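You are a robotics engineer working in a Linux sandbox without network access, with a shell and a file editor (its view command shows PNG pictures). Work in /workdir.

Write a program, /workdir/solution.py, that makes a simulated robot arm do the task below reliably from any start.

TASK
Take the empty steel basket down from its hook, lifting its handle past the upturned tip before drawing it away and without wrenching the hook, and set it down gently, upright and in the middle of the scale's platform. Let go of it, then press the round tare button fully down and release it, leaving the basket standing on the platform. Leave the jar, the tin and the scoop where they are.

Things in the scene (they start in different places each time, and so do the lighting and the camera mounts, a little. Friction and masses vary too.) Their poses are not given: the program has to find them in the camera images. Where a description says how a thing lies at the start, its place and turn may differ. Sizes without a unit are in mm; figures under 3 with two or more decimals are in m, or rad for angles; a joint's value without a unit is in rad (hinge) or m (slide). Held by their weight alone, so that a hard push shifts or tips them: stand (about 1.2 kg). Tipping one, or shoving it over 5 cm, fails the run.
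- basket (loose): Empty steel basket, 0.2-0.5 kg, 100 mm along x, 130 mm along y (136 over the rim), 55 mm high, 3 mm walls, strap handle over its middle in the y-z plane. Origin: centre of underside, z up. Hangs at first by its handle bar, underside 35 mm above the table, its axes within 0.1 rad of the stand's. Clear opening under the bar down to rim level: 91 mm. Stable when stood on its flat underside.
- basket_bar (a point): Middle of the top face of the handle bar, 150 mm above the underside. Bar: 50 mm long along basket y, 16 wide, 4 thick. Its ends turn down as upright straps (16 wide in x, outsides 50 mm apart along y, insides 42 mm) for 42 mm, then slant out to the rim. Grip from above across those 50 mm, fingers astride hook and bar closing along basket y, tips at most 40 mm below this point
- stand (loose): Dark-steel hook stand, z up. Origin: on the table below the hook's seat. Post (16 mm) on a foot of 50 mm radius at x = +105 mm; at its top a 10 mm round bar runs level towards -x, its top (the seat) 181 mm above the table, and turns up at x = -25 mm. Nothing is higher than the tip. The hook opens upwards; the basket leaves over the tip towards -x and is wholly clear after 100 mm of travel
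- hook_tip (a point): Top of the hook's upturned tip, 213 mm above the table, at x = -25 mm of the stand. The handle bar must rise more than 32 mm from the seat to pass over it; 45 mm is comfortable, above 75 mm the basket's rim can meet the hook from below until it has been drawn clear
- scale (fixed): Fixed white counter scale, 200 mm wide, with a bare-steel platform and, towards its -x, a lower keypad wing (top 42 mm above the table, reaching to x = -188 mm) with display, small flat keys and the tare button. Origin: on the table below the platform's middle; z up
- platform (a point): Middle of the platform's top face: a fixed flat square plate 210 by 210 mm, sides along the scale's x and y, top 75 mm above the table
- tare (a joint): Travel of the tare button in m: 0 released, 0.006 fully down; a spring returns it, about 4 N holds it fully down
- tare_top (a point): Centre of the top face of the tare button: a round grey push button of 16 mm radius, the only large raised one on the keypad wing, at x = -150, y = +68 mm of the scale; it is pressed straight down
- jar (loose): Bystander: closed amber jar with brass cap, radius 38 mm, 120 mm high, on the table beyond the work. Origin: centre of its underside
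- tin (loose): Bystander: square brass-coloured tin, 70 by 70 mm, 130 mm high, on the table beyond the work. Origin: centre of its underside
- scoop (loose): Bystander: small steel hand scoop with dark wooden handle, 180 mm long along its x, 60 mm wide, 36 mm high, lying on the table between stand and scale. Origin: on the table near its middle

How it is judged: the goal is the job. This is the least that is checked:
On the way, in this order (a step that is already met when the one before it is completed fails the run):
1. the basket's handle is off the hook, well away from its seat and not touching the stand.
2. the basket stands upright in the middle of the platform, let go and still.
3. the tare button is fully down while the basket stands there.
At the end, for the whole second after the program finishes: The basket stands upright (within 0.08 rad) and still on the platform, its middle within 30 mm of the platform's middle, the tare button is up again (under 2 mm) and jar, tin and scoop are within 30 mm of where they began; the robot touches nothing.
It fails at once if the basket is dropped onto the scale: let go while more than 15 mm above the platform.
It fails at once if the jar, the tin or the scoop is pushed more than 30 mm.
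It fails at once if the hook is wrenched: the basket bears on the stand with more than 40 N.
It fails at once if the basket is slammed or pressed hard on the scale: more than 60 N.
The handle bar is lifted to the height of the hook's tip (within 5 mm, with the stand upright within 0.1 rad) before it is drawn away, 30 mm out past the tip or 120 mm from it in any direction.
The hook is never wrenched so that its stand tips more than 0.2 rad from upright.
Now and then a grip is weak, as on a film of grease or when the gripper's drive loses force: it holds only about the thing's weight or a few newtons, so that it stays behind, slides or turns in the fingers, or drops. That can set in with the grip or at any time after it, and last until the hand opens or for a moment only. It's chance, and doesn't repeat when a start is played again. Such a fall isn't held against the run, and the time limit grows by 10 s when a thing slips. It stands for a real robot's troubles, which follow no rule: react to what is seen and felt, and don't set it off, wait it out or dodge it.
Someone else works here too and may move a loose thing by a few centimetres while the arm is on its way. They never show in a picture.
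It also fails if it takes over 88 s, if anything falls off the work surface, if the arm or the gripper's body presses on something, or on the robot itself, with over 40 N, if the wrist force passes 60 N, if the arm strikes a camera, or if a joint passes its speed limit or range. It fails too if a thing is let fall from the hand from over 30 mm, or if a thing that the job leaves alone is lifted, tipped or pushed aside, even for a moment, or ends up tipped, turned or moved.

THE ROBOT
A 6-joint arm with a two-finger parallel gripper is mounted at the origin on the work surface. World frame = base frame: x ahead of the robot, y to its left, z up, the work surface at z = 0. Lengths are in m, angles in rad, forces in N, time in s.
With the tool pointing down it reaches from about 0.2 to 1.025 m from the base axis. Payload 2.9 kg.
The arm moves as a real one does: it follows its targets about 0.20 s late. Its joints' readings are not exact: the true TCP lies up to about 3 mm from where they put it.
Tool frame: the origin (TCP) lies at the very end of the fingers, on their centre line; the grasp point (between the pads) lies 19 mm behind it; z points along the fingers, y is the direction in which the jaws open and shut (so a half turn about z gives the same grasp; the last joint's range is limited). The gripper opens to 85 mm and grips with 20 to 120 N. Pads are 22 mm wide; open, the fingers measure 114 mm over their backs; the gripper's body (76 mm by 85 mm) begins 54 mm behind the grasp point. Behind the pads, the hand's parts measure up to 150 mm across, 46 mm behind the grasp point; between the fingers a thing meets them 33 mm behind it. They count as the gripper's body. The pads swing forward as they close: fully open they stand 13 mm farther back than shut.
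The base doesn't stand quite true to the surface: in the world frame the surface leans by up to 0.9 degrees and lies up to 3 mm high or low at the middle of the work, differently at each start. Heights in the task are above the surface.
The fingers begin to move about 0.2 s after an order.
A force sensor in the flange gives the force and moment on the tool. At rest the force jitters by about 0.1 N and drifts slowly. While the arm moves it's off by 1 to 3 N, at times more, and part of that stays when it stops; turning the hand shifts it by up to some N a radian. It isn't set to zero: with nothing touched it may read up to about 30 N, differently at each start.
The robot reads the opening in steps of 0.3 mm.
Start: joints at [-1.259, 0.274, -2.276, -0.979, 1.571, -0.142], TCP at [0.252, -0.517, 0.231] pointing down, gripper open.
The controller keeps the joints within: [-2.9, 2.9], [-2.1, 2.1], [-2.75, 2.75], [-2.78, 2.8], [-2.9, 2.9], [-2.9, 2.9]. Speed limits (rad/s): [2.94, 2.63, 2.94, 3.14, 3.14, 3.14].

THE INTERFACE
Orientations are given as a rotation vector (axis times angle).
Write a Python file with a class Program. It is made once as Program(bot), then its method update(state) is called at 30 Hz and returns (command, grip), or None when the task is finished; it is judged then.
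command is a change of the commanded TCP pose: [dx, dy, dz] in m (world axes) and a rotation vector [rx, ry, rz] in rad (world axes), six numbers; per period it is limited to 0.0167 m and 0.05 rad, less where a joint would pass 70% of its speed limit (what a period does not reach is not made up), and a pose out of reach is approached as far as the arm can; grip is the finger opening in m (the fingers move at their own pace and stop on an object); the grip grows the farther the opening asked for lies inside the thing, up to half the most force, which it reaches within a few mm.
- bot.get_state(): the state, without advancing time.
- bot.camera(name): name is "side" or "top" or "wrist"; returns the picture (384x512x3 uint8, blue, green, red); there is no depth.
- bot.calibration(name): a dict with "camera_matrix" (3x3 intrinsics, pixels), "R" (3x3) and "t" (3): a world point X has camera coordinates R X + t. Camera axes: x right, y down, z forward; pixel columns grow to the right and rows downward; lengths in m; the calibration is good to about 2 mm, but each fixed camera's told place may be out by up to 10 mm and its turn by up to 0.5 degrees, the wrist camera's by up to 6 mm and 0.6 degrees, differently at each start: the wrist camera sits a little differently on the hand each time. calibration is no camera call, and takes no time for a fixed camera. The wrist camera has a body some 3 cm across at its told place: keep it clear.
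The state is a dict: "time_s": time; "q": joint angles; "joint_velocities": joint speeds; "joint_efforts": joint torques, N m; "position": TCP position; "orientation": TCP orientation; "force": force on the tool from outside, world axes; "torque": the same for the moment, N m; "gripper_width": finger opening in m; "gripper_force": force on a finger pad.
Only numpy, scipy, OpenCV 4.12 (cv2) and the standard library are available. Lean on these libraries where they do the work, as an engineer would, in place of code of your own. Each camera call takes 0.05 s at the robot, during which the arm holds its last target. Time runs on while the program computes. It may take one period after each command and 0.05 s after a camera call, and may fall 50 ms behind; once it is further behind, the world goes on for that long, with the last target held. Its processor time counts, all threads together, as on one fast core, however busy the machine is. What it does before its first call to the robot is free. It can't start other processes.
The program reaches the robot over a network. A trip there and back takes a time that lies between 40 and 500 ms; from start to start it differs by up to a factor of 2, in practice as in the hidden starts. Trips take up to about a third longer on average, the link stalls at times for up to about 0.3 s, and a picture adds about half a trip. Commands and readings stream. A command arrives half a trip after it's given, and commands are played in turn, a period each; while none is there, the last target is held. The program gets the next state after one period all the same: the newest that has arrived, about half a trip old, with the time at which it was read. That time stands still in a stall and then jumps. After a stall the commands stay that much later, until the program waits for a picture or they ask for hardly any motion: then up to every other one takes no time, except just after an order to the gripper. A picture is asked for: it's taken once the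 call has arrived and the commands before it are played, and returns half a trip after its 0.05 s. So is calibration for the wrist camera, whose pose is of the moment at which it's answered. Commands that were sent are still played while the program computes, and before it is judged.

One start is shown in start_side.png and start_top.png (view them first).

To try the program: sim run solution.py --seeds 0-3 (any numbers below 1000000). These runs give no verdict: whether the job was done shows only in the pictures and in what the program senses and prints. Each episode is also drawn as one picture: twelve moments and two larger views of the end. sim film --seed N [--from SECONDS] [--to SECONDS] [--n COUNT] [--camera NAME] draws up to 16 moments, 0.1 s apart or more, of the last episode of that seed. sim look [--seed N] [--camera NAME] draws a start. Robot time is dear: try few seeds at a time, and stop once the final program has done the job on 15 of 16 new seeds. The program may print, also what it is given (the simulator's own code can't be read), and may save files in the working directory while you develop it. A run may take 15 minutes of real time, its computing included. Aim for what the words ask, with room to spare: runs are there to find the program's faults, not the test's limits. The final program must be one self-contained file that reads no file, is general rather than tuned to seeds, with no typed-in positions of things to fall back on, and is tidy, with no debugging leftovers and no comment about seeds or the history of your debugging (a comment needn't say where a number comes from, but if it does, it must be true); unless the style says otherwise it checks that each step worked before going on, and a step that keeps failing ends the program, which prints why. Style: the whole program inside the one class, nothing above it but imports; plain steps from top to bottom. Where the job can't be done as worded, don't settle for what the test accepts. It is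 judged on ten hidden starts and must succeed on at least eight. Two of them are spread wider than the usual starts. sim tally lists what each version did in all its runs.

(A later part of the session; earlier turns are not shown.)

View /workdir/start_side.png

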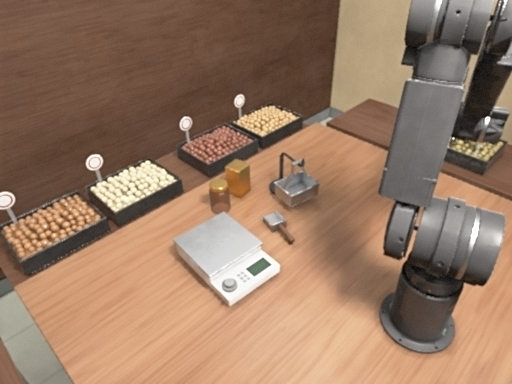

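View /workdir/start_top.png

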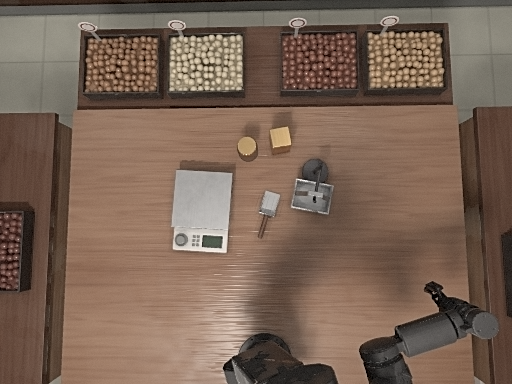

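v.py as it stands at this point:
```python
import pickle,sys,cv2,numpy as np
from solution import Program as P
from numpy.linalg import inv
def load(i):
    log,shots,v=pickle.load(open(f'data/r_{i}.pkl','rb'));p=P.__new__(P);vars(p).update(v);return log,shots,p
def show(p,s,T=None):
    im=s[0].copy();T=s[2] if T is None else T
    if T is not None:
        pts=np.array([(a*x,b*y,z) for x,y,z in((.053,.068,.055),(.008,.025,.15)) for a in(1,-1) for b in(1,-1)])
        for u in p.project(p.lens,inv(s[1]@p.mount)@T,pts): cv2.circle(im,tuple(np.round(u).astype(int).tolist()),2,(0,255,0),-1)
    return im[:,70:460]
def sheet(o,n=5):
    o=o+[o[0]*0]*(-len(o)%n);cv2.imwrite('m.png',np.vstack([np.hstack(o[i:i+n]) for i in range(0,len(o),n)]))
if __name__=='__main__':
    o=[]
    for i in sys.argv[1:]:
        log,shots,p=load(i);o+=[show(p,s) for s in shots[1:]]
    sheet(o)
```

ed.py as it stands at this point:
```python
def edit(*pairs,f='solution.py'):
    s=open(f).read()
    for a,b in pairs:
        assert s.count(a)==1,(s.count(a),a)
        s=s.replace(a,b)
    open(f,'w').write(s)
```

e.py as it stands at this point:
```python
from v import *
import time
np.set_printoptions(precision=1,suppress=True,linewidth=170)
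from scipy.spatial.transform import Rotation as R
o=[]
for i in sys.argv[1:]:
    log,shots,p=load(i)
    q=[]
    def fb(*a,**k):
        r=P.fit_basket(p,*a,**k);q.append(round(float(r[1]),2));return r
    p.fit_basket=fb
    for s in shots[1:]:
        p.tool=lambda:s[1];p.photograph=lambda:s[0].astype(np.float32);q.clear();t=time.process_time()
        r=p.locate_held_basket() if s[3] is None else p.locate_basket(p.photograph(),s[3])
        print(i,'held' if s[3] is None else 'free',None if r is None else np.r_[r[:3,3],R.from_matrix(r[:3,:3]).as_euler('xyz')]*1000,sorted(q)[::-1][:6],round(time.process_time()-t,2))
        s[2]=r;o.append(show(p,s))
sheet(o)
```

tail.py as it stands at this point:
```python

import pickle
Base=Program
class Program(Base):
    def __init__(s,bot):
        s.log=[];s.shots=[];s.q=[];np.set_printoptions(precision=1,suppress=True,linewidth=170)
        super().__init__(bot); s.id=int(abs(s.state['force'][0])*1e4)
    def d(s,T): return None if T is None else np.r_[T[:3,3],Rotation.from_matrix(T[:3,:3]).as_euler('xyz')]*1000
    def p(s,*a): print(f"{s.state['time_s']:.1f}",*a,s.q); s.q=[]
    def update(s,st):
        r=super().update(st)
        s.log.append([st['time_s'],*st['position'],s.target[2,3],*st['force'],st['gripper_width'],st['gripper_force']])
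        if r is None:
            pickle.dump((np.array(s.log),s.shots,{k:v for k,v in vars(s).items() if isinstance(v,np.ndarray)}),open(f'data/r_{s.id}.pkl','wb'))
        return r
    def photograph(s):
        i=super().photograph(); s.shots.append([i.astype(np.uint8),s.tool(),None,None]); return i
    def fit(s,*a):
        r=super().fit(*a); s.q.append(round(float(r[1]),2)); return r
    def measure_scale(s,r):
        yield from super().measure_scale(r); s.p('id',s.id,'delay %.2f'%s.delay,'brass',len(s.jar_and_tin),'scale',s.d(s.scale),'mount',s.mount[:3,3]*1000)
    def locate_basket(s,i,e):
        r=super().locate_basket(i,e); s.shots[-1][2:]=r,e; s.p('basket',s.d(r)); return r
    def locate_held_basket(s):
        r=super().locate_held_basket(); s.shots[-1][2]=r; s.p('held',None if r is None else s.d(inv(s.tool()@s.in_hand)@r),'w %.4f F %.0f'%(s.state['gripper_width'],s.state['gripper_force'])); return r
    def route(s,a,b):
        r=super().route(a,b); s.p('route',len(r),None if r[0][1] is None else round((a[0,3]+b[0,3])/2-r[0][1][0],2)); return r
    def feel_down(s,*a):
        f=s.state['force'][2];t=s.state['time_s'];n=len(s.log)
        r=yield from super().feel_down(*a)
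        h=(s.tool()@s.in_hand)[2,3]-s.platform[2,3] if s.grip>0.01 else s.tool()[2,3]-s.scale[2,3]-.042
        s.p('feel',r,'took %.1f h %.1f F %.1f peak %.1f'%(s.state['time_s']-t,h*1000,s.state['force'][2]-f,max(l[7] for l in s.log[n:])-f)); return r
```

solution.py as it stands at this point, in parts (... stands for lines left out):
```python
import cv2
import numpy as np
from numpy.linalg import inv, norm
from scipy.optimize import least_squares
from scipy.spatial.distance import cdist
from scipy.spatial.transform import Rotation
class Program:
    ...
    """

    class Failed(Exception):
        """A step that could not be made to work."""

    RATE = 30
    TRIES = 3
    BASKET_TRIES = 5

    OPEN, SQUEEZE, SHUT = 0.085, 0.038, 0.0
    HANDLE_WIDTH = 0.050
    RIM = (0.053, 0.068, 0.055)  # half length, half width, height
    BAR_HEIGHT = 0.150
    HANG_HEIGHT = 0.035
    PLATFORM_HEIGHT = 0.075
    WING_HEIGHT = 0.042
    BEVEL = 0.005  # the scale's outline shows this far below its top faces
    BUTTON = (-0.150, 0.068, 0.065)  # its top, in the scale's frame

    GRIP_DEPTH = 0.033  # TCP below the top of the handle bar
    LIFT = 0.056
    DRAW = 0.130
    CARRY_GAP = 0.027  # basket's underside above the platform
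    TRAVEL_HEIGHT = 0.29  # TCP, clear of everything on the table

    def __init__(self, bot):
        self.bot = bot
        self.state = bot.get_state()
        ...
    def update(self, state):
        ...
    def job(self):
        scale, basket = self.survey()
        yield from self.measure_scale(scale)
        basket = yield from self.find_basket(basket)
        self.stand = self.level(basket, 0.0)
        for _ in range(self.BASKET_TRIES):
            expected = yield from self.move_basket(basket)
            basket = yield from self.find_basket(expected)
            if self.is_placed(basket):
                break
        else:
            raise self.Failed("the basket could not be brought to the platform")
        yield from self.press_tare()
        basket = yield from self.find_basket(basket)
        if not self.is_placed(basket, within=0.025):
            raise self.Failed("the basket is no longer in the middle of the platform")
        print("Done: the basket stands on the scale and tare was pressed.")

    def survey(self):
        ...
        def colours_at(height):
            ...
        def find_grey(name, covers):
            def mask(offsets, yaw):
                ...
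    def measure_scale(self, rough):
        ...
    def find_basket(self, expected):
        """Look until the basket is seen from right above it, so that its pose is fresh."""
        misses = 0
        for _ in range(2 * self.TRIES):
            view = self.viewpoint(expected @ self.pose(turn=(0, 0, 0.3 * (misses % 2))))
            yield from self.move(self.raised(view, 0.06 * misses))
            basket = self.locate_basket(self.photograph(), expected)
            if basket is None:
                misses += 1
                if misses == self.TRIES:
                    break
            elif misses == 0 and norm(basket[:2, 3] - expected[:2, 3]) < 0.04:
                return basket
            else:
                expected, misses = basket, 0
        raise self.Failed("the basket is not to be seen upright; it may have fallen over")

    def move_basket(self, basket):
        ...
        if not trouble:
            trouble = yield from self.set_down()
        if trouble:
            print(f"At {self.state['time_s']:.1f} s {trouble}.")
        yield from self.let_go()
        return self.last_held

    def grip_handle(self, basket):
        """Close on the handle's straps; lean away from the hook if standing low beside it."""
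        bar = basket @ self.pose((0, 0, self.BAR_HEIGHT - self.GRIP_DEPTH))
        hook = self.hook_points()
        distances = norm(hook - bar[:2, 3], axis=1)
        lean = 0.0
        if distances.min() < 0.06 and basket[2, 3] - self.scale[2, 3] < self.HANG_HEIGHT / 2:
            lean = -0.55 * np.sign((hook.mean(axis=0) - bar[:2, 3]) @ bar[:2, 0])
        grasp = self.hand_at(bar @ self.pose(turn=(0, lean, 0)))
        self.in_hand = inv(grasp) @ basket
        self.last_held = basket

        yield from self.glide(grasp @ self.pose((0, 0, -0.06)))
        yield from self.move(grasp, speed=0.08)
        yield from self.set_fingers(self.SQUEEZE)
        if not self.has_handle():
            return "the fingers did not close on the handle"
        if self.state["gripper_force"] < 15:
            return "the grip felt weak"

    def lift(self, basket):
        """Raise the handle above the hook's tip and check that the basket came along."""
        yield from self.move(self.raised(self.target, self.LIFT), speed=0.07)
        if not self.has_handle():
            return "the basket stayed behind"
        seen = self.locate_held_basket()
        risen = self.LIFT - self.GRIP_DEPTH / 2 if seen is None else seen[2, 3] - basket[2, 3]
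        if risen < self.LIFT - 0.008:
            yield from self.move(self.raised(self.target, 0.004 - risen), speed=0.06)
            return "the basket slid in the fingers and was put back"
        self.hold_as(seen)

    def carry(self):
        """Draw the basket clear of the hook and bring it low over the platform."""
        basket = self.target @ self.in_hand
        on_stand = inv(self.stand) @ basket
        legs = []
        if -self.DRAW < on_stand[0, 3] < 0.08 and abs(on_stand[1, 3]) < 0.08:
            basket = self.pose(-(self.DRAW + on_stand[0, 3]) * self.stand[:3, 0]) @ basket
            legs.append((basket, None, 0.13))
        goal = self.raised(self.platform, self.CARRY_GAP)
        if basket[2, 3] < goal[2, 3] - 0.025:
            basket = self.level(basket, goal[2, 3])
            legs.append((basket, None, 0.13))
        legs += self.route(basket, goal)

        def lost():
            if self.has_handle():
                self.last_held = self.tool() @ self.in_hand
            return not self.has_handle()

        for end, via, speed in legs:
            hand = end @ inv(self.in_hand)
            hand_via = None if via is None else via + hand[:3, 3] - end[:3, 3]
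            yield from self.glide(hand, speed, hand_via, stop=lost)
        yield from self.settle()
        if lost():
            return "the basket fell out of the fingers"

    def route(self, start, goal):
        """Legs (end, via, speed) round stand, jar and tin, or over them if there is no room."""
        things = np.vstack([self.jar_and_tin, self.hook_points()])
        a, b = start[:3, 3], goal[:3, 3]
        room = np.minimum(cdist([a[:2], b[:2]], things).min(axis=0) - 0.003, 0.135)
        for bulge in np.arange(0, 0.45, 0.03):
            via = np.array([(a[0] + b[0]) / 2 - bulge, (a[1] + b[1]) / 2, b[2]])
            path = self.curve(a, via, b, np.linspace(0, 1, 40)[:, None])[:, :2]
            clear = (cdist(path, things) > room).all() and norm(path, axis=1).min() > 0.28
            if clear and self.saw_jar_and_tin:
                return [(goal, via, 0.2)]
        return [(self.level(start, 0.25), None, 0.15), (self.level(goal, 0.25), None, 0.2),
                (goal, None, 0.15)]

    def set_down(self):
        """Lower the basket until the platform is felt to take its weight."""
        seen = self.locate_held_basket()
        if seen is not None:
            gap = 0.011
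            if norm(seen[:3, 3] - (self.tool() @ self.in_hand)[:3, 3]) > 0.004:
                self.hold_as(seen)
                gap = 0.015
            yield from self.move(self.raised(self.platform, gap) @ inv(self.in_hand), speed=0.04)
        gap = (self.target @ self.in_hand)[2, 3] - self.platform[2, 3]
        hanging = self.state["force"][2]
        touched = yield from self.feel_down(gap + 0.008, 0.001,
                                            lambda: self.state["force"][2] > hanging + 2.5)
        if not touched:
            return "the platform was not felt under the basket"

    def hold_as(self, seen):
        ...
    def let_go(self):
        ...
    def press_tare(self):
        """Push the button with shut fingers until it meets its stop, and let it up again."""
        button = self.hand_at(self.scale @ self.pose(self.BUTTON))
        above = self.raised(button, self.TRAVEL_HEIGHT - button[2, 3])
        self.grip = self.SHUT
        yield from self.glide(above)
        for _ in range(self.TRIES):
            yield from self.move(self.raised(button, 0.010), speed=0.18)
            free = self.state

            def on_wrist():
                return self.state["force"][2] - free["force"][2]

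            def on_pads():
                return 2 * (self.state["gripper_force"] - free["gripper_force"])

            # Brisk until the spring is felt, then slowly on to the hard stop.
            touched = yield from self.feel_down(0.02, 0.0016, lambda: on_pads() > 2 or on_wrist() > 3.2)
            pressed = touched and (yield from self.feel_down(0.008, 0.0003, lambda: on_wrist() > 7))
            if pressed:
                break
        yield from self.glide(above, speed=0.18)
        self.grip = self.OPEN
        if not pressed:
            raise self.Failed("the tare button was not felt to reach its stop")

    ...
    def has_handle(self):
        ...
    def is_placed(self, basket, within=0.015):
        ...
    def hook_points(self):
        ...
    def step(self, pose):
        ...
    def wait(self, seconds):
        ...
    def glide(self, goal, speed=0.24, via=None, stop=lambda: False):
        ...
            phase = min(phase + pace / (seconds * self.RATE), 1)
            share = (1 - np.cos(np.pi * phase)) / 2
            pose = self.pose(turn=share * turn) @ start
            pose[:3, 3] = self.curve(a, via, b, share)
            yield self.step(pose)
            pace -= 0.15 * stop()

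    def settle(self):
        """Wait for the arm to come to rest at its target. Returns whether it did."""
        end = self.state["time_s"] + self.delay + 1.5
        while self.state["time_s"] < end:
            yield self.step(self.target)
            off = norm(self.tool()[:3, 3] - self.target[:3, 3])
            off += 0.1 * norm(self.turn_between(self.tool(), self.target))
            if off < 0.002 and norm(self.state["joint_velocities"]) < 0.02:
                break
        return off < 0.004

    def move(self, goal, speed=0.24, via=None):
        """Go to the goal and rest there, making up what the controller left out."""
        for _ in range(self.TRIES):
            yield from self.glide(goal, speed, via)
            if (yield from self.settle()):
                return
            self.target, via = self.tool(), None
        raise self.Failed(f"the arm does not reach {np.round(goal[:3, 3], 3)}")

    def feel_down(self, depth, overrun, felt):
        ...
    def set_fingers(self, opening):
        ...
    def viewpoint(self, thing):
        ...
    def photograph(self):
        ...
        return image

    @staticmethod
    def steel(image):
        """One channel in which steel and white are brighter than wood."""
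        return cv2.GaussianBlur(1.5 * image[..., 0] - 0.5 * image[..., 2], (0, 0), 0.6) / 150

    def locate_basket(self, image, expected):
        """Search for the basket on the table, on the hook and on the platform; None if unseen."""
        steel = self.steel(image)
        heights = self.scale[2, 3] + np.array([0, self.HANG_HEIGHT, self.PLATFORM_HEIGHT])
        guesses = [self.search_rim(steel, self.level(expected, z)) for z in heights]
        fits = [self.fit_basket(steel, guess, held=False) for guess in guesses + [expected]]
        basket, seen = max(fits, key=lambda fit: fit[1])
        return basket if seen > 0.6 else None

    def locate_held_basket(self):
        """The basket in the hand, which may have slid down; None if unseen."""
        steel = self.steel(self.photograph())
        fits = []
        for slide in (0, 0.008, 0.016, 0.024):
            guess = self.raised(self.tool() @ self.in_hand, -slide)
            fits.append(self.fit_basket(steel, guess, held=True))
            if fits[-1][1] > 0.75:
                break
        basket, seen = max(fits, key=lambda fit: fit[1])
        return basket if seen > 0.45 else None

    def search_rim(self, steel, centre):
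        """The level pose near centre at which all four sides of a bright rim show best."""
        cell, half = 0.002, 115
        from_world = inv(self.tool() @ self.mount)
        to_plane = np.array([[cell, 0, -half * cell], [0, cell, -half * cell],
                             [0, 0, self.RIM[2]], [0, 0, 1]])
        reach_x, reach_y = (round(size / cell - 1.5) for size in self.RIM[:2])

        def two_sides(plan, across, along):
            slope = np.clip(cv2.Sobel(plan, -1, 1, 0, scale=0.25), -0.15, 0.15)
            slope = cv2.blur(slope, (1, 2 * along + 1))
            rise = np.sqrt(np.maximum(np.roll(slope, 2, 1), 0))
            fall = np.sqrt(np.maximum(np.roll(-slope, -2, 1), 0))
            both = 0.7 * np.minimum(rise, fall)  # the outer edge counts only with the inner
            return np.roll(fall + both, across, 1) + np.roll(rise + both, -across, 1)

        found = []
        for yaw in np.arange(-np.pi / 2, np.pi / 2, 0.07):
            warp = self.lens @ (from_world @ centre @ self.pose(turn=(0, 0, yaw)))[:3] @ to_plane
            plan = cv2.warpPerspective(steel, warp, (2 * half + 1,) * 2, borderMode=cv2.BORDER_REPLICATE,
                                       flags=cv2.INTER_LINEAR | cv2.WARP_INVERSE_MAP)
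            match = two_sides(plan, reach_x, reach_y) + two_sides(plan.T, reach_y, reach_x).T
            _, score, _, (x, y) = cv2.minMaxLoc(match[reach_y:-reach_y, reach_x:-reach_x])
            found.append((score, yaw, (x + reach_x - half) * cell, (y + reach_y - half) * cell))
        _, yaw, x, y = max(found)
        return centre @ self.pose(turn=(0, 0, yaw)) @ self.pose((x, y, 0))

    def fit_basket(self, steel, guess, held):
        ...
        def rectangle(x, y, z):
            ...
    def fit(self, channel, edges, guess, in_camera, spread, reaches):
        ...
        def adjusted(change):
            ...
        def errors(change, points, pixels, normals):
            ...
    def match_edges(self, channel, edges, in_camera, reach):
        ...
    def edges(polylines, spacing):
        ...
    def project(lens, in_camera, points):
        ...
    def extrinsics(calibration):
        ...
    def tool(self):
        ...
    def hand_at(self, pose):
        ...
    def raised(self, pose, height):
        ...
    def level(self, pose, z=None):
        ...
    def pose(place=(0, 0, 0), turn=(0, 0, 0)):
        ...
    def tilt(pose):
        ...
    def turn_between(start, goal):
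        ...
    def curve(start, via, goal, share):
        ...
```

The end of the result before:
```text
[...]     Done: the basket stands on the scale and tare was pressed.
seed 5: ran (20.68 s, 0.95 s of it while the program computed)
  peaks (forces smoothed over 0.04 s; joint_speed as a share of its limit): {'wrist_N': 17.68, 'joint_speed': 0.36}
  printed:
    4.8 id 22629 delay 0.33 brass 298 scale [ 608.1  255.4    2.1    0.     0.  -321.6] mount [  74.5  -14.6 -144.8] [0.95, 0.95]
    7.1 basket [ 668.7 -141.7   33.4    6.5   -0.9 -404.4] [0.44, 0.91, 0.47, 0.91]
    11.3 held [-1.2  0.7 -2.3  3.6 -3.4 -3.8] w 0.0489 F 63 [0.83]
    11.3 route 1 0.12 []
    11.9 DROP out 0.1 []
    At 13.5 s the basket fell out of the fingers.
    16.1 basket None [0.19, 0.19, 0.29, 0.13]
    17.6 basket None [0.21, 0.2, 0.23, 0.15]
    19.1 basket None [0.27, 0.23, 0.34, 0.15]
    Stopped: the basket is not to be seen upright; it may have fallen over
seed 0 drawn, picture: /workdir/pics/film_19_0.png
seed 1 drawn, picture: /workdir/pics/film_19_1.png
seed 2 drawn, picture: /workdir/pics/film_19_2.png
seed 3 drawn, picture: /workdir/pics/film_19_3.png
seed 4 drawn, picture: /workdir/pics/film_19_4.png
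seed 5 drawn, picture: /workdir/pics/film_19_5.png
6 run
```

```bash
cd /workdir; python3 - <<'E'
from v import *
np.set_printoptions(precision=1,suppress=True,linewidth=170)
o=[]
for i in (3912,22629):
    log,shots,p=load(i);o+=[s[0] for s in shots[-3:]]
sheet(o,3)
for i,a,b in ((14723,27,44),(3912,12,20)):
    log,s,p=load(i);L=log[(log[:,0]>a)&(log[:,0]<b)][::12];print(np.c_[L[:,0],L[:,1:5]*1000,L[:,5:8]-L[0,5:8],L[:,8]*1000,L[:,9]])
E
cp data/r_3912.pkl data/r_lie1.pkl; cp data/r_22629.pkl data/r_lie2.pkl; cp data/r_14723.pkl data/r_d1.pkl;  cp data/r_47267.pkl data/r_d3.pkl
```

View /workdir/m.png

View /workdir/pics/film_19_1.png

```text
[[ 27.  523.6  -0.8 265.4 218.8   0.    0.    0.   48.6  62.5]
 [ 27.4 577.8  92.1 268.9 218.8   0.2  -0.8  -0.   48.6  62.5]
 [ 27.8 627.2 161.8 269.7 218.8  -0.3  -1.1  -0.1  48.6  62.6]
 [ 28.2 657.2 197.1 266.8 218.8   0.6  -0.2  -0.5  48.6  62.6]
 [ 28.6 661.1 201.5 264.6 218.8   0.2  -1.5  -0.7  48.6  62.6]
 [ 29.  661.5 201.8 264.5 218.8   0.3  -1.3  -0.7  48.6  62.6]
 [ 29.4 661.5 201.9 264.5 218.8   0.1  -1.   -0.7  48.6  62.6]
 [ 29.8 661.6 201.9 264.5 218.8   0.4  -1.3  -0.7  48.6  62.6]
 [ 30.4 661.5 201.9 264.3 205.2   0.5  -1.1  -0.1  48.6  62.6]
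 [ 30.8 662.2 202.  248.6 202.8   0.6  -1.3  -0.6  48.6  62.6]
 [ 31.2 662.6 202.1 249.1 202.8   0.1  -1.1  -0.5  48.6  62.5]
 [ 31.6 661.6 201.9 248.2 202.8   0.1  -0.9  -0.   48.6  62.5]
 [ 32.  661.6 201.9 248.2 202.8  -0.   -1.   -0.3  48.6  62.5]
 [ 32.4 661.6 201.9 248.2 202.8  -0.   -0.9  -0.3  48.6  62.5]
 [ 32.8 661.4 202.  248.5 245.7   0.3  -0.7  -0.3  48.6  62.6]
 [ 33.2 656.5 207.  247.6 238.7   0.4  -1.3   0.   48.6  62.5]
 [ 33.6 644.6 217.8 237.6 228.8   0.7  -1.7   0.1  48.6  62.5]
 [ 34.  629.  232.3 227.3 218.1   0.6  -1.3  -0.9  48.6  62.5]
 [ 34.4 613.  247.3 216.8 209.1   0.5  -1.2  -0.4  48.6  62.5]
 [ 34.8 599.9 259.5 208.4 203.8   0.3  -1.1  -0.4  48.6  62.5]
 [ 35.2 592.9 266.1 203.8 202.8   0.1  -0.6  -0.3  48.6  62.5]
 [ 35.6 592.  266.9 203.3 202.    0.2  -1.2  -0.4  48.6  62.5]
 [ 36.  591.8 266.9 202.  200.8   0.1  -0.9  -0.   48.6  62.5]
 [ 36.4 591.6 266.9 200.8 199.7  -0.   -0.9  -0.1  48.6  62.5]
 [ 36.8 591.4 266.8 199.5 198.5   0.   -0.8  -0.1  48.6  62.5]
 [ 37.2 591.3 266.8 198.2 197.3  -0.2  -0.6   0.1  48.6  62.5]
 [ 37.6 591.1 266.7 196.9 196.2   0.3  -0.6  -0.1  48.6  62.5]
 [ 38.  591.9 267.  196.4 195.    0.1  -0.9  -0.2  48.6  62.5]
 [ 38.4 591.7 266.9 195.2 193.9  -0.4  -0.4   2.5  48.6  62.9]
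 [ 38.8 592.2 267.1 194.9 193.9  -1.2   0.2   8.8  48.6  63.5]
 [ 39.2 592.2 267.1 194.8 193.9   0.6  -1.   -0.2  49.9   6.4]
 [ 39.6 592.1 267.1 194.4 193.9   0.5  -0.5   4.2  85.    0. ]
 [ 40.  592.  267.2 194.4 239.7   0.9  -0.7   4.   85.    0. ]
 [ 40.4 568.2 268.7 247.7 290.    0.2  -0.8   3.6  85.    0. ]
 [ 40.8 559.6 266.2 279.9 290.   -0.6   0.5   3.7  85.    0. ]
 [ 41.2 597.7 229.8 283.2 290.    3.   -0.8   1.8  85.    0. ]
 [ 41.6 608.6 215.4 284.1 290.    3.5  -0.6   1.   85.    0. ]
 [ 42.  611.8 213.6 289.6 290.    3.4  -0.2   1.3  85.    0. ]
 [ 42.4 612.1 213.5 289.9 290.    3.2  -0.5   1.3  85.    0. ]
 [ 42.8 612.2 213.6 290.  290.    2.8  -0.3   1.3  85.    0. ]
 [ 43.2 612.2 213.6 290.  290.    2.9  -0.3   1.2  85.    0. ]
 [ 43.6 615.5 210.7 292.2 290.    3.4  -0.8   1.4  85.    0. ]]
[[  12.   366.5  116.   224.6  214.4    0.     0.     0.    48.9   63.8]
 [  12.4  377.1   30.   230.7  216.6   -0.7    0.3    0.6   48.9   63.8]
 [  12.8  432.4  -62.   234.6  217.7   -0.2    0.7    3.5   53.1    0. ]
 [  13.2  516.  -142.2  236.6  218.     0.    -0.5    2.6   49.6    0. ]
 [  13.6  581.3 -189.9  237.   218.1    0.8   -0.6    3.7   38.     0. ]
 [  14.   588.  -193.7  232.6  218.1   -0.1   -0.3    3.1   38.     0. ]
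 [  14.4  588.6 -194.3  232.   218.1    0.4    0.3    3.1   38.     0. ]
 [  14.8  588.7 -194.3  231.9  218.1    0.1    0.1    3.1   38.     0. ]
 [  15.2  588.7 -194.4  231.9  218.1    0.2   -0.     3.2   38.     0. ]
 [  15.6  588.7 -194.4  232.   218.1   -0.     0.5    3.3   51.2    0. ]
 [  16.   588.7 -194.4  231.9  219.     0.1   -0.1    3.6   85.     0. ]
 [  16.4  586.3 -193.2  240.8  284.8    0.5   -0.2    1.9   85.     0. ]
 [  16.8  588.6 -194.3  298.6  290.     0.1   -0.6    3.2   85.     0. ]
 [  17.2  545.  -166.5  301.9  290.     0.4   -0.1    2.9   85.     0. ]
 [  17.6  494.1 -127.2  304.4  290.     0.2   -0.4    3.6   85.     0. ]
 [  18.   492.1 -123.7  302.9  290.     0.3   -0.7    3.3   85.     0. ]
 [  18.4  492.  -123.4  304.   290.     0.2   -0.6    3.3   85.     0. ]
 [  18.8  492.  -123.4  303.9  290.     0.6   -0.2    3.3   85.     0. ]
 [  19.2  492.  -123.4  303.9  302.4    0.4   -0.2    3.1   85.     0. ]
 [  19.6  483.4 -125.   295.3  290.    -0.2   -0.6    3.1   85.     0. ]]
```

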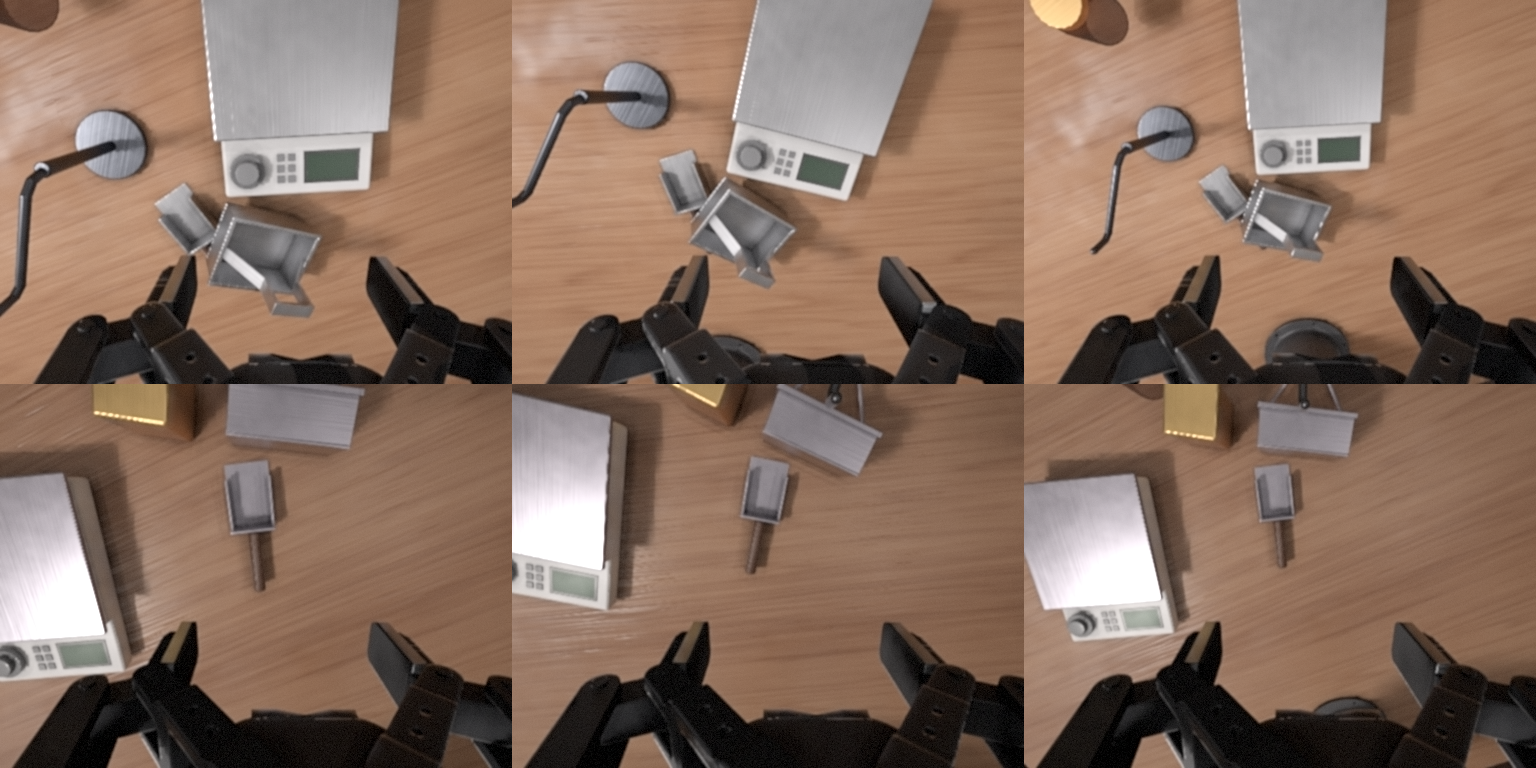

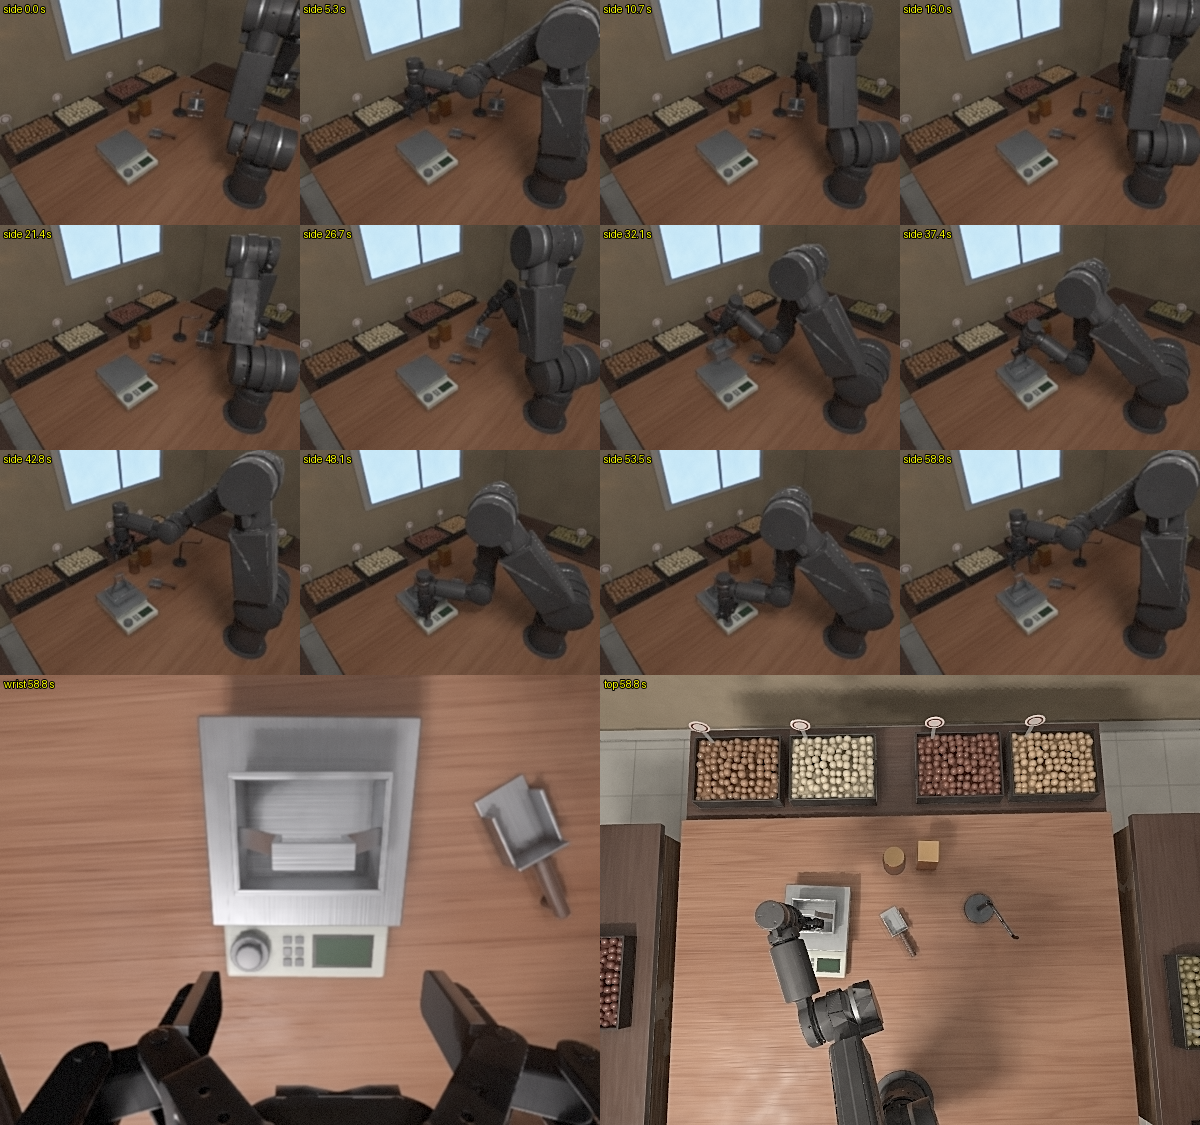

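```bash
cd /workdir; python3 - <<'E'
from v import *
import glob
from scipy.optimize import least_squares
np.set_printoptions(precision=1,suppress=True,linewidth=170)
for i,a,b in ((14723,23.4,27.5),(3912,9.8,12.8),(47267,11.9,15)):
    log,s,p=load(i);L=log[(log[:,0]>a)&(log[:,0]<b)][::6];print(np.c_[L[:,0],L[:,1:5]*1000,np.hypot(L[:,1],L[:,2])*1000])
np.set_printoptions(precision=3)
S=[s for f in glob.glob('data/p_*') for t,i,c,s in pickle.load(open(f,'rb'))[2]]
q=np.array([s['q'] for s in S]);P_=np.array([s['position'] for s in S])
u=P_[:,0]*np.cos(q[:,0])+P_[:,1]*np.sin(q[:,0]);v=-P_[:,0]*np.sin(q[:,0])+P_[:,1]*np.cos(q[:,0]);print(v[:5])
w=P_[:,2]+1j*u;A=np.c_[np.ones(len(q)),np.exp(1j*q[:,1]),np.exp(1j*(q[:,1]-q[:,2]))]
c=np.linalg.lstsq(A,w)[0];print(c,abs(A@c-w).max())
for z in (.12,.21,.29):
  for r in (.25,.3,.35,.38,.4,.42,.45):
    f=lambda x:(lambda e:[e.real,e.imag])(c@[1,np.exp(1j*x[0]),np.exp(1j*(x[0]-x[1]))]-z-1j*np.sqrt(r*r-v[0]**2))
    print(z,r,least_squares(f,[.1,-2.3]).x)
E
```

```text
[[  23.5  461.8 -347.8  175.4  175.9  578.1]
 [  23.7  461.9 -348.   176.3  175.9  578.3]
 [  23.9  455.4 -352.6  176.3  175.9  575.9]
 [  24.1  430.6 -372.7  178.7  180.8  569.5]
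 [  24.3  412.5 -382.4  178.6  207.6  562.5]
 [  24.5  407.1 -377.9  186.3  218.8  555.5]
 [  24.7  407.6 -379.   210.5  218.8  556.6]
 [  24.9  408.1 -380.1  218.4  218.8  557.7]
 [  25.1  405.2 -373.4  218.7  218.8  551.1]
 [  25.3  399.7 -352.6  218.6  218.8  533. ]
 [  25.5  394.9 -324.8  219.2  218.8  511.3]
 [  25.7  390.9 -289.   221.8  218.8  486.1]
 [  25.9  395.2 -253.5  224.3  218.8  469.5]
 [  26.1  414.1 -226.8  238.2  218.8  472.1]
 [  26.3  438.2 -192.1  253.   218.8  478.4]
 [  26.5  465.1 -148.1  267.4  218.8  488.1]
 [  26.7  489.3  -95.5  270.7  218.8  498.5]
 [  26.9  506.2  -38.2  265.7  218.8  507.6]
 [  27.1  531.5   14.1  265.6  218.8  531.6]
 [  27.3  559.4   62.6  268.6  218.8  562.9]
 [  27.5  586.9  105.8  269.1  218.8  596.4]]
[[  9.9 491.1 132.  208.4 208.5 508.5]
 [ 10.1 491.3 132.  208.9 208.5 508.7]
 [ 10.3 485.9 137.7 210.5 208.5 505. ]
 [ 10.5 458.3 158.5 208.7 208.5 485. ]
 [ 10.7 428.  183.8 209.  208.5 465.8]
 [ 10.9 403.1 203.9 209.2 208.5 451.7]
 [ 11.1 393.  212.  209.1 208.9 446.5]
 [ 11.3 388.  209.5 209.  209.7 441. ]
 [ 11.5 379.6 193.9 209.6 210.8 426.2]
 [ 11.7 369.1 169.2 211.  212.2 406. ]
 [ 11.9 364.7 139.4 217.6 213.5 390.4]
 [ 12.1 367.6 103.  227.4 214.8 381.8]
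 [ 12.3 372.9  60.1 231.  216.  377.7]
 [ 12.5 382.4  14.6 231.6 216.8 382.7]
 [ 12.7 408.6 -31.6 233.  217.4 409.8]]
[[  12.   448.4 -181.2  202.4  202.3  483.6]
 [  12.2  448.5 -181.3  202.7  202.3  483.8]
 [  12.4  445.3 -180.9  204.3  202.3  480.6]
 [  12.6  416.  -179.3  202.5  202.3  453. ]
 [  12.8  378.3 -178.5  202.5  202.3  418.3]
 [  13.   351.2 -181.6  210.   202.3  395.4]
 [  13.2  339.6 -185.8  219.5  203.   387.1]
 [  13.4  335.7 -184.   217.9  204.5  382.9]
 [  13.6  338.7 -171.5  219.6  206.7  379.6]
 [  13.8  346.7 -146.3  223.8  209.1  376.3]
 [  14.   357.3 -109.9  225.7  211.4  373.8]
 [  14.2  371.7  -64.6  227.6  213.4  377.3]
 [  14.4  398.1  -16.8  232.2  214.9  398.5]
 [  14.6  430.4   33.3  234.   215.8  431.7]
 [  14.8  467.6   81.7  235.7  216.3  474.7]
 [  15.   505.9  125.2  237.3  216.4  521.2]]
[0.082 0.082 0.082 0.082 0.082]
[0.095+0.24j 0.458+0.j   0.368-0.j  ] 0.00043507421164225464
0.12 0.25 [-0.138 -3.142]
0.12 0.3 [ 1.105 -3.142]
0.12 0.35 [ 0.875 -3.018]
0.12 0.38 [ 0.669 -2.901]
0.12 0.4 [ 0.61  -2.837]
0.12 0.42 [ 0.575 -2.777]
0.12 0.45 [ 0.549 -2.692]
0.21 0.25 [-0.614 -2.969]
0.21 0.3 [-0.259 -2.932]
0.21 0.35 [-0.075 -2.841]
0.21 0.38 [-0.001 -2.777]
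0.21 0.4 [ 0.042 -2.731]
0.21 0.42 [ 0.08  -2.684]
0.21 0.45 [ 0.133 -2.613]
0.29 0.25 [-0.907 -2.719]
0.29 0.3 [-0.65  -2.702]
0.29 0.35 [-0.437 -2.651]
0.29 0.38 [-0.33  -2.608]
0.29 0.4 [-0.266 -2.575]
0.29 0.42 [-0.207 -2.539]
0.29 0.45 [-0.126 -2.482]
```

```bash
cd /workdir; python3 - <<'E'
from ed import edit
s=open('solution.py').read()
def between(a,b): return s[s.index(a):s.index(b)]
edit(
('''    LIFT = 0.056
''','''    INNER_REACH = 0.43  # low down, the elbow's limit keeps an upright hand this far out
    LEAN = 0.25  # a hand that leans outwards reaches farther in
    LIFT = 0.056
'''),
('DRAW = 0.130','DRAW = 0.125'),
(between('    def grip_handle','        self.in_hand = inv(grasp)'),'''    def grip_handle(self, basket):
        """Come down astride the handle and close on its straps."""
        self.lean = self.choose_lean(basket)
        straps = basket @ self.pose((0, 0, self.BAR_HEIGHT - self.GRIP_DEPTH / 2), (0, self.lean, 0))
        grasp = self.hand_at(straps) @ self.pose((0, 0, self.GRIP_DEPTH / 2))
'''),
('''    def lift(self, basket):''','''    def choose_lean(self, basket):
        """The usual lean, unless the basket has fallen where the hook is in the hand's way."""
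        ahead, aside = ((self.hook_points() - basket[:2, 3]) @ basket[:2, :2]).T
        near = (abs(aside) < 0.09) & (abs(ahead) < 0.17)
        if basket[2, 3] > self.stand[2, 3] + self.HANG_HEIGHT / 2 or not near.any():
            return self.LEAN
        side = np.sign(ahead.mean())
        room = (side * ahead[near]).min()
        return side * np.clip((room - 0.055) / 0.08, -0.55, 0)

    def lift(self, basket):'''),
('self.stand = self.level(basket, 0.0)','self.stand = self.level(basket, basket[2, 3] - self.HANG_HEIGHT)'),
('''        for bulge in np''','''        nearest = min(self.INNER_REACH - 0.3 * self.lean, norm(a[:2]) - 0.003)
        for bulge in np'''),
('.min() > 0.28','.min() > nearest'),
('''        yield from self.settle()
        if lost():''','''        if not (yield from self.settle()) and not lost():
            yield from self.move(hand, speed=0.1)
        if lost():'''),
(between('    def settle','    def move(self'),'''    def settle(self):
        """Wait for the arm to rest. Returns whether at its target; if not, the target is reset."""
        start = self.state["time_s"]
        while True:
            yield self.step(self.target)
            late = self.state["time_s"] - start - self.delay
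            off = norm(self.tool()[:3, 3] - self.target[:3, 3])
            off += 0.1 * norm(self.turn_between(self.tool(), self.target))
            still = norm(self.state["joint_velocities"]) < 0.02
            if late > 2 or (still and (off < 0.002 or late > 0.8)):
                break
        if off > 0.004:
            self.target = self.tool()
        return off <= 0.004

'''),
('            self.target, via = self.tool(), None\n','            via = None\n'),
('''        button = self.hand_at(self.scale @ self.pose(self.BUTTON))
''','''        button = self.scale @ self.pose(self.BUTTON)
        lean = np.clip((self.INNER_REACH + 0.02 - norm(button[:2, 3])) / 0.22, 0, 0.3)
        # A leaning fingertip presses with its outer corner, so it is held back and up a little.
        button = self.hand_at(button @ self.pose((-min(0.1 * lean, 0.008), 0, 0.011 * lean), (0, lean, 0)))
'''),
('''            return np.roll(fall + both, across, 1) + np.roll(rise + both, -across, 1)''',
'''            return np.roll(fall + both + 0.05, across, 1) * np.roll(rise + both + 0.05, -across, 1)'''),
('reach_y) + two_sides','reach_y) * two_sides'),
(between('    def locate_basket','    def locate_held'),'''    def locate_basket(self, image, expected):
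        """The basket on table, hook or platform, or else propped up askew; None if unseen."""
        steel = self.steel(image)
        table = self.scale[2, 3]
        upright = [self.level(expected, table + z) for z in (0, self.HANG_HEIGHT, self.PLATFORM_HEIGHT)]
        askew = [upright[0] @ self.pose((0, 0, 0.025), (0.35 * np.cos(way), 0.35 * np.sin(way), 0))
                 for way in np.arange(8) * np.pi / 4]
        fits = [self.fit_basket(steel, expected, held=False)]
        for centres in (upright, askew):
            fits += [self.fit_basket(steel, self.search_rim(steel, c), held=False) for c in centres]
            basket, seen = max(fits, key=lambda fit: fit[1])
            if seen > 0.68:
                return basket
        return None

'''))
E
cat > e2.py <<'E'
from v import *
np.set_printoptions(precision=1,suppress=True,linewidth=170)
rng=np.random.default_rng(0);res=[]
for i in sys.argv[1:]:
    log,shots,p=load(i)
    for k,s in enumerate(shots):
        if s[3] is None or s[2] is None: continue
        p.tool=lambda:s[1]
        for _ in range(3):
            e=p.level(s[2])@p.pose((*rng.uniform(-.06,.06,2),0),(0,0,rng.uniform(-.5,.5)))
            r=p.locate_basket(s[0].astype(np.float32),e)
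            err=None if r is None else np.linalg.norm((r-s[2])@[0,0,.15,1])*1000
            res.append(err)
            if err is None or err>3: print(i,k,err)
print(len(res))
E
python3 e2.py 52257 d1 d3 118037 51915; python3 e.py lie1 lie2
```

```text
d1 7 None
d1 7 None
d1 7 None
63
lie1 free [ 492.7  132.5   35.5    7.7   -9.4 -679.9] [0.89, 0.89, 0.88, 0.4] 0.2
lie1 held [ 491.1  133.3   89.8    3.     0.5 -681.3] [0.73, 0.72, 0.72, 0.65] 0.04
lie1 free None [0.44, 0.32, 0.3, 0.29, 0.27, 0.24] 0.59
lie1 free None [0.42, 0.38, 0.31, 0.29, 0.28, 0.28] 0.6
lie1 free None [0.45, 0.43, 0.36, 0.36, 0.3, 0.29] 0.58
lie2 free [ 668.7 -141.7   33.4    6.5   -1.1 -404.3] [0.91, 0.91, 0.44, 0.26] 0.17
lie2 held [ 667.5 -141.3   86.3    2.    -4.1 -408.2] [0.83] 0.01
lie2 free None [0.33, 0.29, 0.26, 0.23, 0.21, 0.21] 0.63
lie2 free None [0.33, 0.32, 0.26, 0.24, 0.24, 0.23] 0.62
lie2 free None [0.35, 0.34, 0.33, 0.32, 0.3, 0.28] 0.61
```

```bash
cd /workdir; python3 - <<'E'
from v import *
from scipy.spatial.transform import Rotation as R
np.set_printoptions(precision=1,suppress=True,linewidth=170)
d=lambda r:np.r_[r[:3,3],R.from_matrix(r[:3,:3]).as_euler('xyz')]*1000
log,shots,p=load('d1');s=shots[7];p.tool=lambda:s[1];st=p.steel(s[0].astype(np.float32))
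r,q=p.fit_basket(st,shots[8][2],False);print(d(r),q);g=p.search_rim(st,p.level(r,.073));print(d(g));o=[show(p,s,r),show(p,s,g)]
log,shots,p=load('lie1')
for s in shots[-3:]:
    p.tool=lambda:s[1];st=p.steel(s[0].astype(np.float32));F=[]
    for t in (.35,.55,.75):
      for z in (.015,.03,.045):
        for w in np.arange(12)*np.pi/6:
            F.append(p.fit_basket(st,p.search_rim(st,p.level(s[3],z)@p.pose((-.08,0,0),(t*np.cos(w),t*np.sin(w),0))),False))
    F.sort(key=lambda f:-f[1]);print(d(F[0][0]),[round(float(f[1]),2) for f in F[:8]],d(s[3]));o.append(show(p,s,F[0][0]))
sheet(o)
E
```

View /workdir/m.png

```text
[590.4 267.4  74.9  -4.5  17.5 -49. ] 0.7066666666666667
[  537.    240.     73.      0.      0.  -1619.8]
[ 360.9  -76.7   -2.8  216.4 -104.2 -706.3] [0.6, 0.52, 0.49, 0.38, 0.37, 0.37, 0.36, 0.36] [ 515.3 -142.3  118.4  -13.3    0.  -365.7]
[ 361.9  -91.8  -25.4   89.5 -314.6 -669.9] [0.59, 0.43, 0.42, 0.41, 0.41, 0.41, 0.4, 0.39] [ 515.3 -142.3  118.4  -13.3    0.  -365.7]
[ 364.4  -72.4   13.4  285.3   -6.6 -713.7] [0.76, 0.76, 0.62, 0.44, 0.44, 0.44, 0.44, 0.43] [ 515.3 -142.3  118.4  -13.3    0.  -365.7]
```

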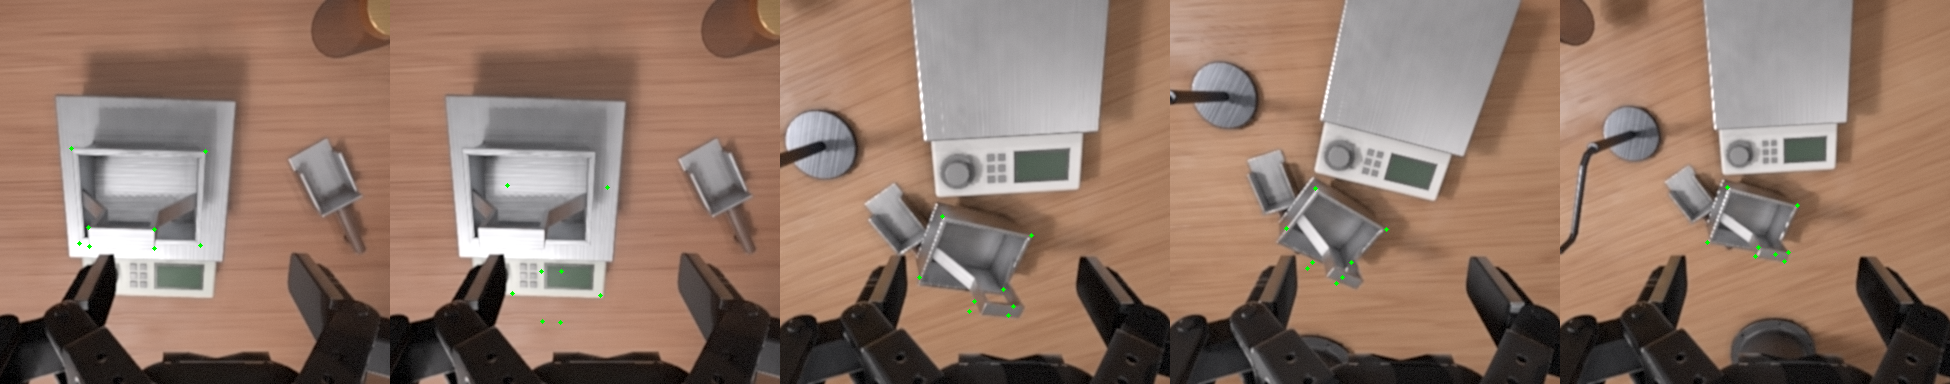

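```bash
cd /workdir; python3 - <<'E'
from ed import edit
s=open('solution.py').read()
def between(a,b): return s[s.index(a):s.index(b)]
edit(
(between('        misses = 0\n','        raise self.Failed("the basket is not to be'),'''        misses = 0
        for _ in range(2 * self.TRIES):
            view = self.viewpoint(expected @ self.pose(turn=(0, 0, 0.3 * (misses % 2))))
            yield from self.move(self.raised(view, 0.04 * min(misses, 3)))
            basket, seen = self.locate_basket(self.photograph(), expected)
            beneath = norm(basket[:2, 3] - expected[:2, 3]) < 0.04
            if seen > self.SURE and beneath and misses < 2:
                return basket
            if seen > self.PLAUSIBLE:
                expected = basket
            misses = 0 if seen > self.SURE else misses + 1
'''),
('''            if seen > 0.68:
                return basket
        return None
''','''            if seen > self.SURE:
                break
        return basket, seen
'''),
('"""The basket on table, hook or platform, or else propped up askew; None if unseen."""','"""The best fit of the basket on table, hook or platform, or else propped up askew."""'),
('fits[-1][1] > 0.75','fits[-1][1] > 0.8'),
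('seen > 0.45','seen > self.PLAUSIBLE'),
('''    BASKET_TRIES = 5
''','''    BASKET_TRIES = 5
    SURE, PLAUSIBLE = 0.7, 0.5  # share of a model's edges confirmed by a picture
'''),
('> 0.65:','> self.SURE:'),
('0.002, 115','0.002, 140'),
('''            if self.has_handle():
                self.last''','''            if self.has_handle() and self.state["gripper_force"] > 0.2:
                self.last'''),
('''        hanging = self.state''','''        self.last_held = self.raised(self.target @ self.in_hand, -gap)
        hanging = self.state'''))
edit(("s.shots[-1][2:]=r,e; s.p('basket',s.d(r))","s.shots[-1][2:]=r[0],e; s.p('basket',s.d(r[0]))"),
("    def route(","""    def settle(s):
        t=s.target;r=yield from super().settle()
        if not r: s.p('OFF',s.d(t),s.d(s.target))
        return r
    def route("""),f='tail.py')
E
cat solution.py tail.py > dev.py; (cat dev.py; cat <<'E'
    def press_tare(s):
        s.INNER_REACH=.7 if s.id==3912 else s.INNER_REACH
        yield from super().press_tare()
E
) > devlean.py; sim run devlean.py --seeds 2-3; sim film --seed 2 --from 6.5 --to 31 --n 16 --camera wrist;  cp pics/$(ls -t pics | head -1) m.png
```

View /workdir/m.png

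```text
seed 2: ran (36.03 s, 0.97 s of it while the program computed)
  peaks (forces smoothed over 0.04 s; joint_speed as a share of its limit): {'wrist_N': 13.03, 'joint_speed': 0.39}
  printed:
    3.2 id 3912 delay 0.29 brass 225 scale [ 596.9 -211.7   -2.2    0.     0.  -305.8] mount [  83.4  -14.2 -142.6] [0.95, 1.0]
    5.4 basket [ 492.7  132.4   35.5    8.2   -9.6 -681.4] [0.87, 0.87, 0.87, 0.39]
    9.8 held [-1.6  0.5 -1.4  2.1  5.1 -1.6] w 0.0489 F 64 [0.74, 0.74, 0.71, 0.23]
    9.8 route 1 0.24 []
    14.3 held [-0.4 -0.6  0.7  3.6 14.2  8.7] w 0.0489 F 64 [0.87]
    19.4 feel True took 4.3 h -1.1 F 10.1 peak 10.1 []
    22.2 basket [ 597.6 -213.7   73.     1.7   -4.3 -306.5] [0.88, 0.35, 0.39, 0.88]
    28.5 feel True took 3.3 h 21.2 F 2.9 peak 3.2 []
    31.6 feel True took 3.2 h 18.5 F 8.1 peak 8.6 []
    34.5 basket [ 597.5 -213.9   72.7    2.7   -3.1 -305.3] [0.85, 0.29, 0.4, 0.86]
    Done: the basket stands on the scale and tare was pressed.
seed 3: ran (38.67 s, 0.95 s of it while the program computed)
  peaks (forces smoothed over 0.04 s; joint_speed as a share of its limit): {'wrist_N': 12.12, 'joint_speed': 0.36}
  printed:
    4.7 id 47267 delay 0.35 brass 281 scale [ 564.3  211.3   -3.9    0.     0.  -235.6] mount [  78.2  -13.5 -139.6] [0.97, 0.98]
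    7.2 basket [ 449.8 -181.3   29.3   -0.1  -12.5  -32.7] [0.93, 0.93, 0.93, 0.39]
    11.9 held [ 0.4  0.2 -0.8 -1.9  4.4  1.1] w 0.0489 F 65 [0.87]
    11.9 route 1 0.09 []
    15.9 held [0.1 0.2 1.4 1.8 3.5 3. ] w 0.0489 F 65 [0.99]
    21.1 feel True took 4.3 h 1.5 F 11.9 peak 12.3 []
    24.1 basket [ 565.5  211.7   73.4    6.1  -13.2 -243.1] [0.89, 0.49, 0.3, 0.89]
    30.6 feel True took 3.6 h 19.0 F 2.8 peak 3.0 []
    34.3 feel True took 3.7 h 16.5 F 8.7 peak 8.8 []
    37.1 basket [ 566.1  211.3   73.8    5.4  -14.4 -240.1] [0.91, 0.33, 0.27, 0.91]
    Done: the basket stands on the scale and tare was pressed.
seed 2 drawn, picture: /workdir/pics/film_21_2.png
seed 3 drawn, picture: /workdir/pics/film_21_3.png
2 run
picture: /workdir/pics/part_1_2.png
```

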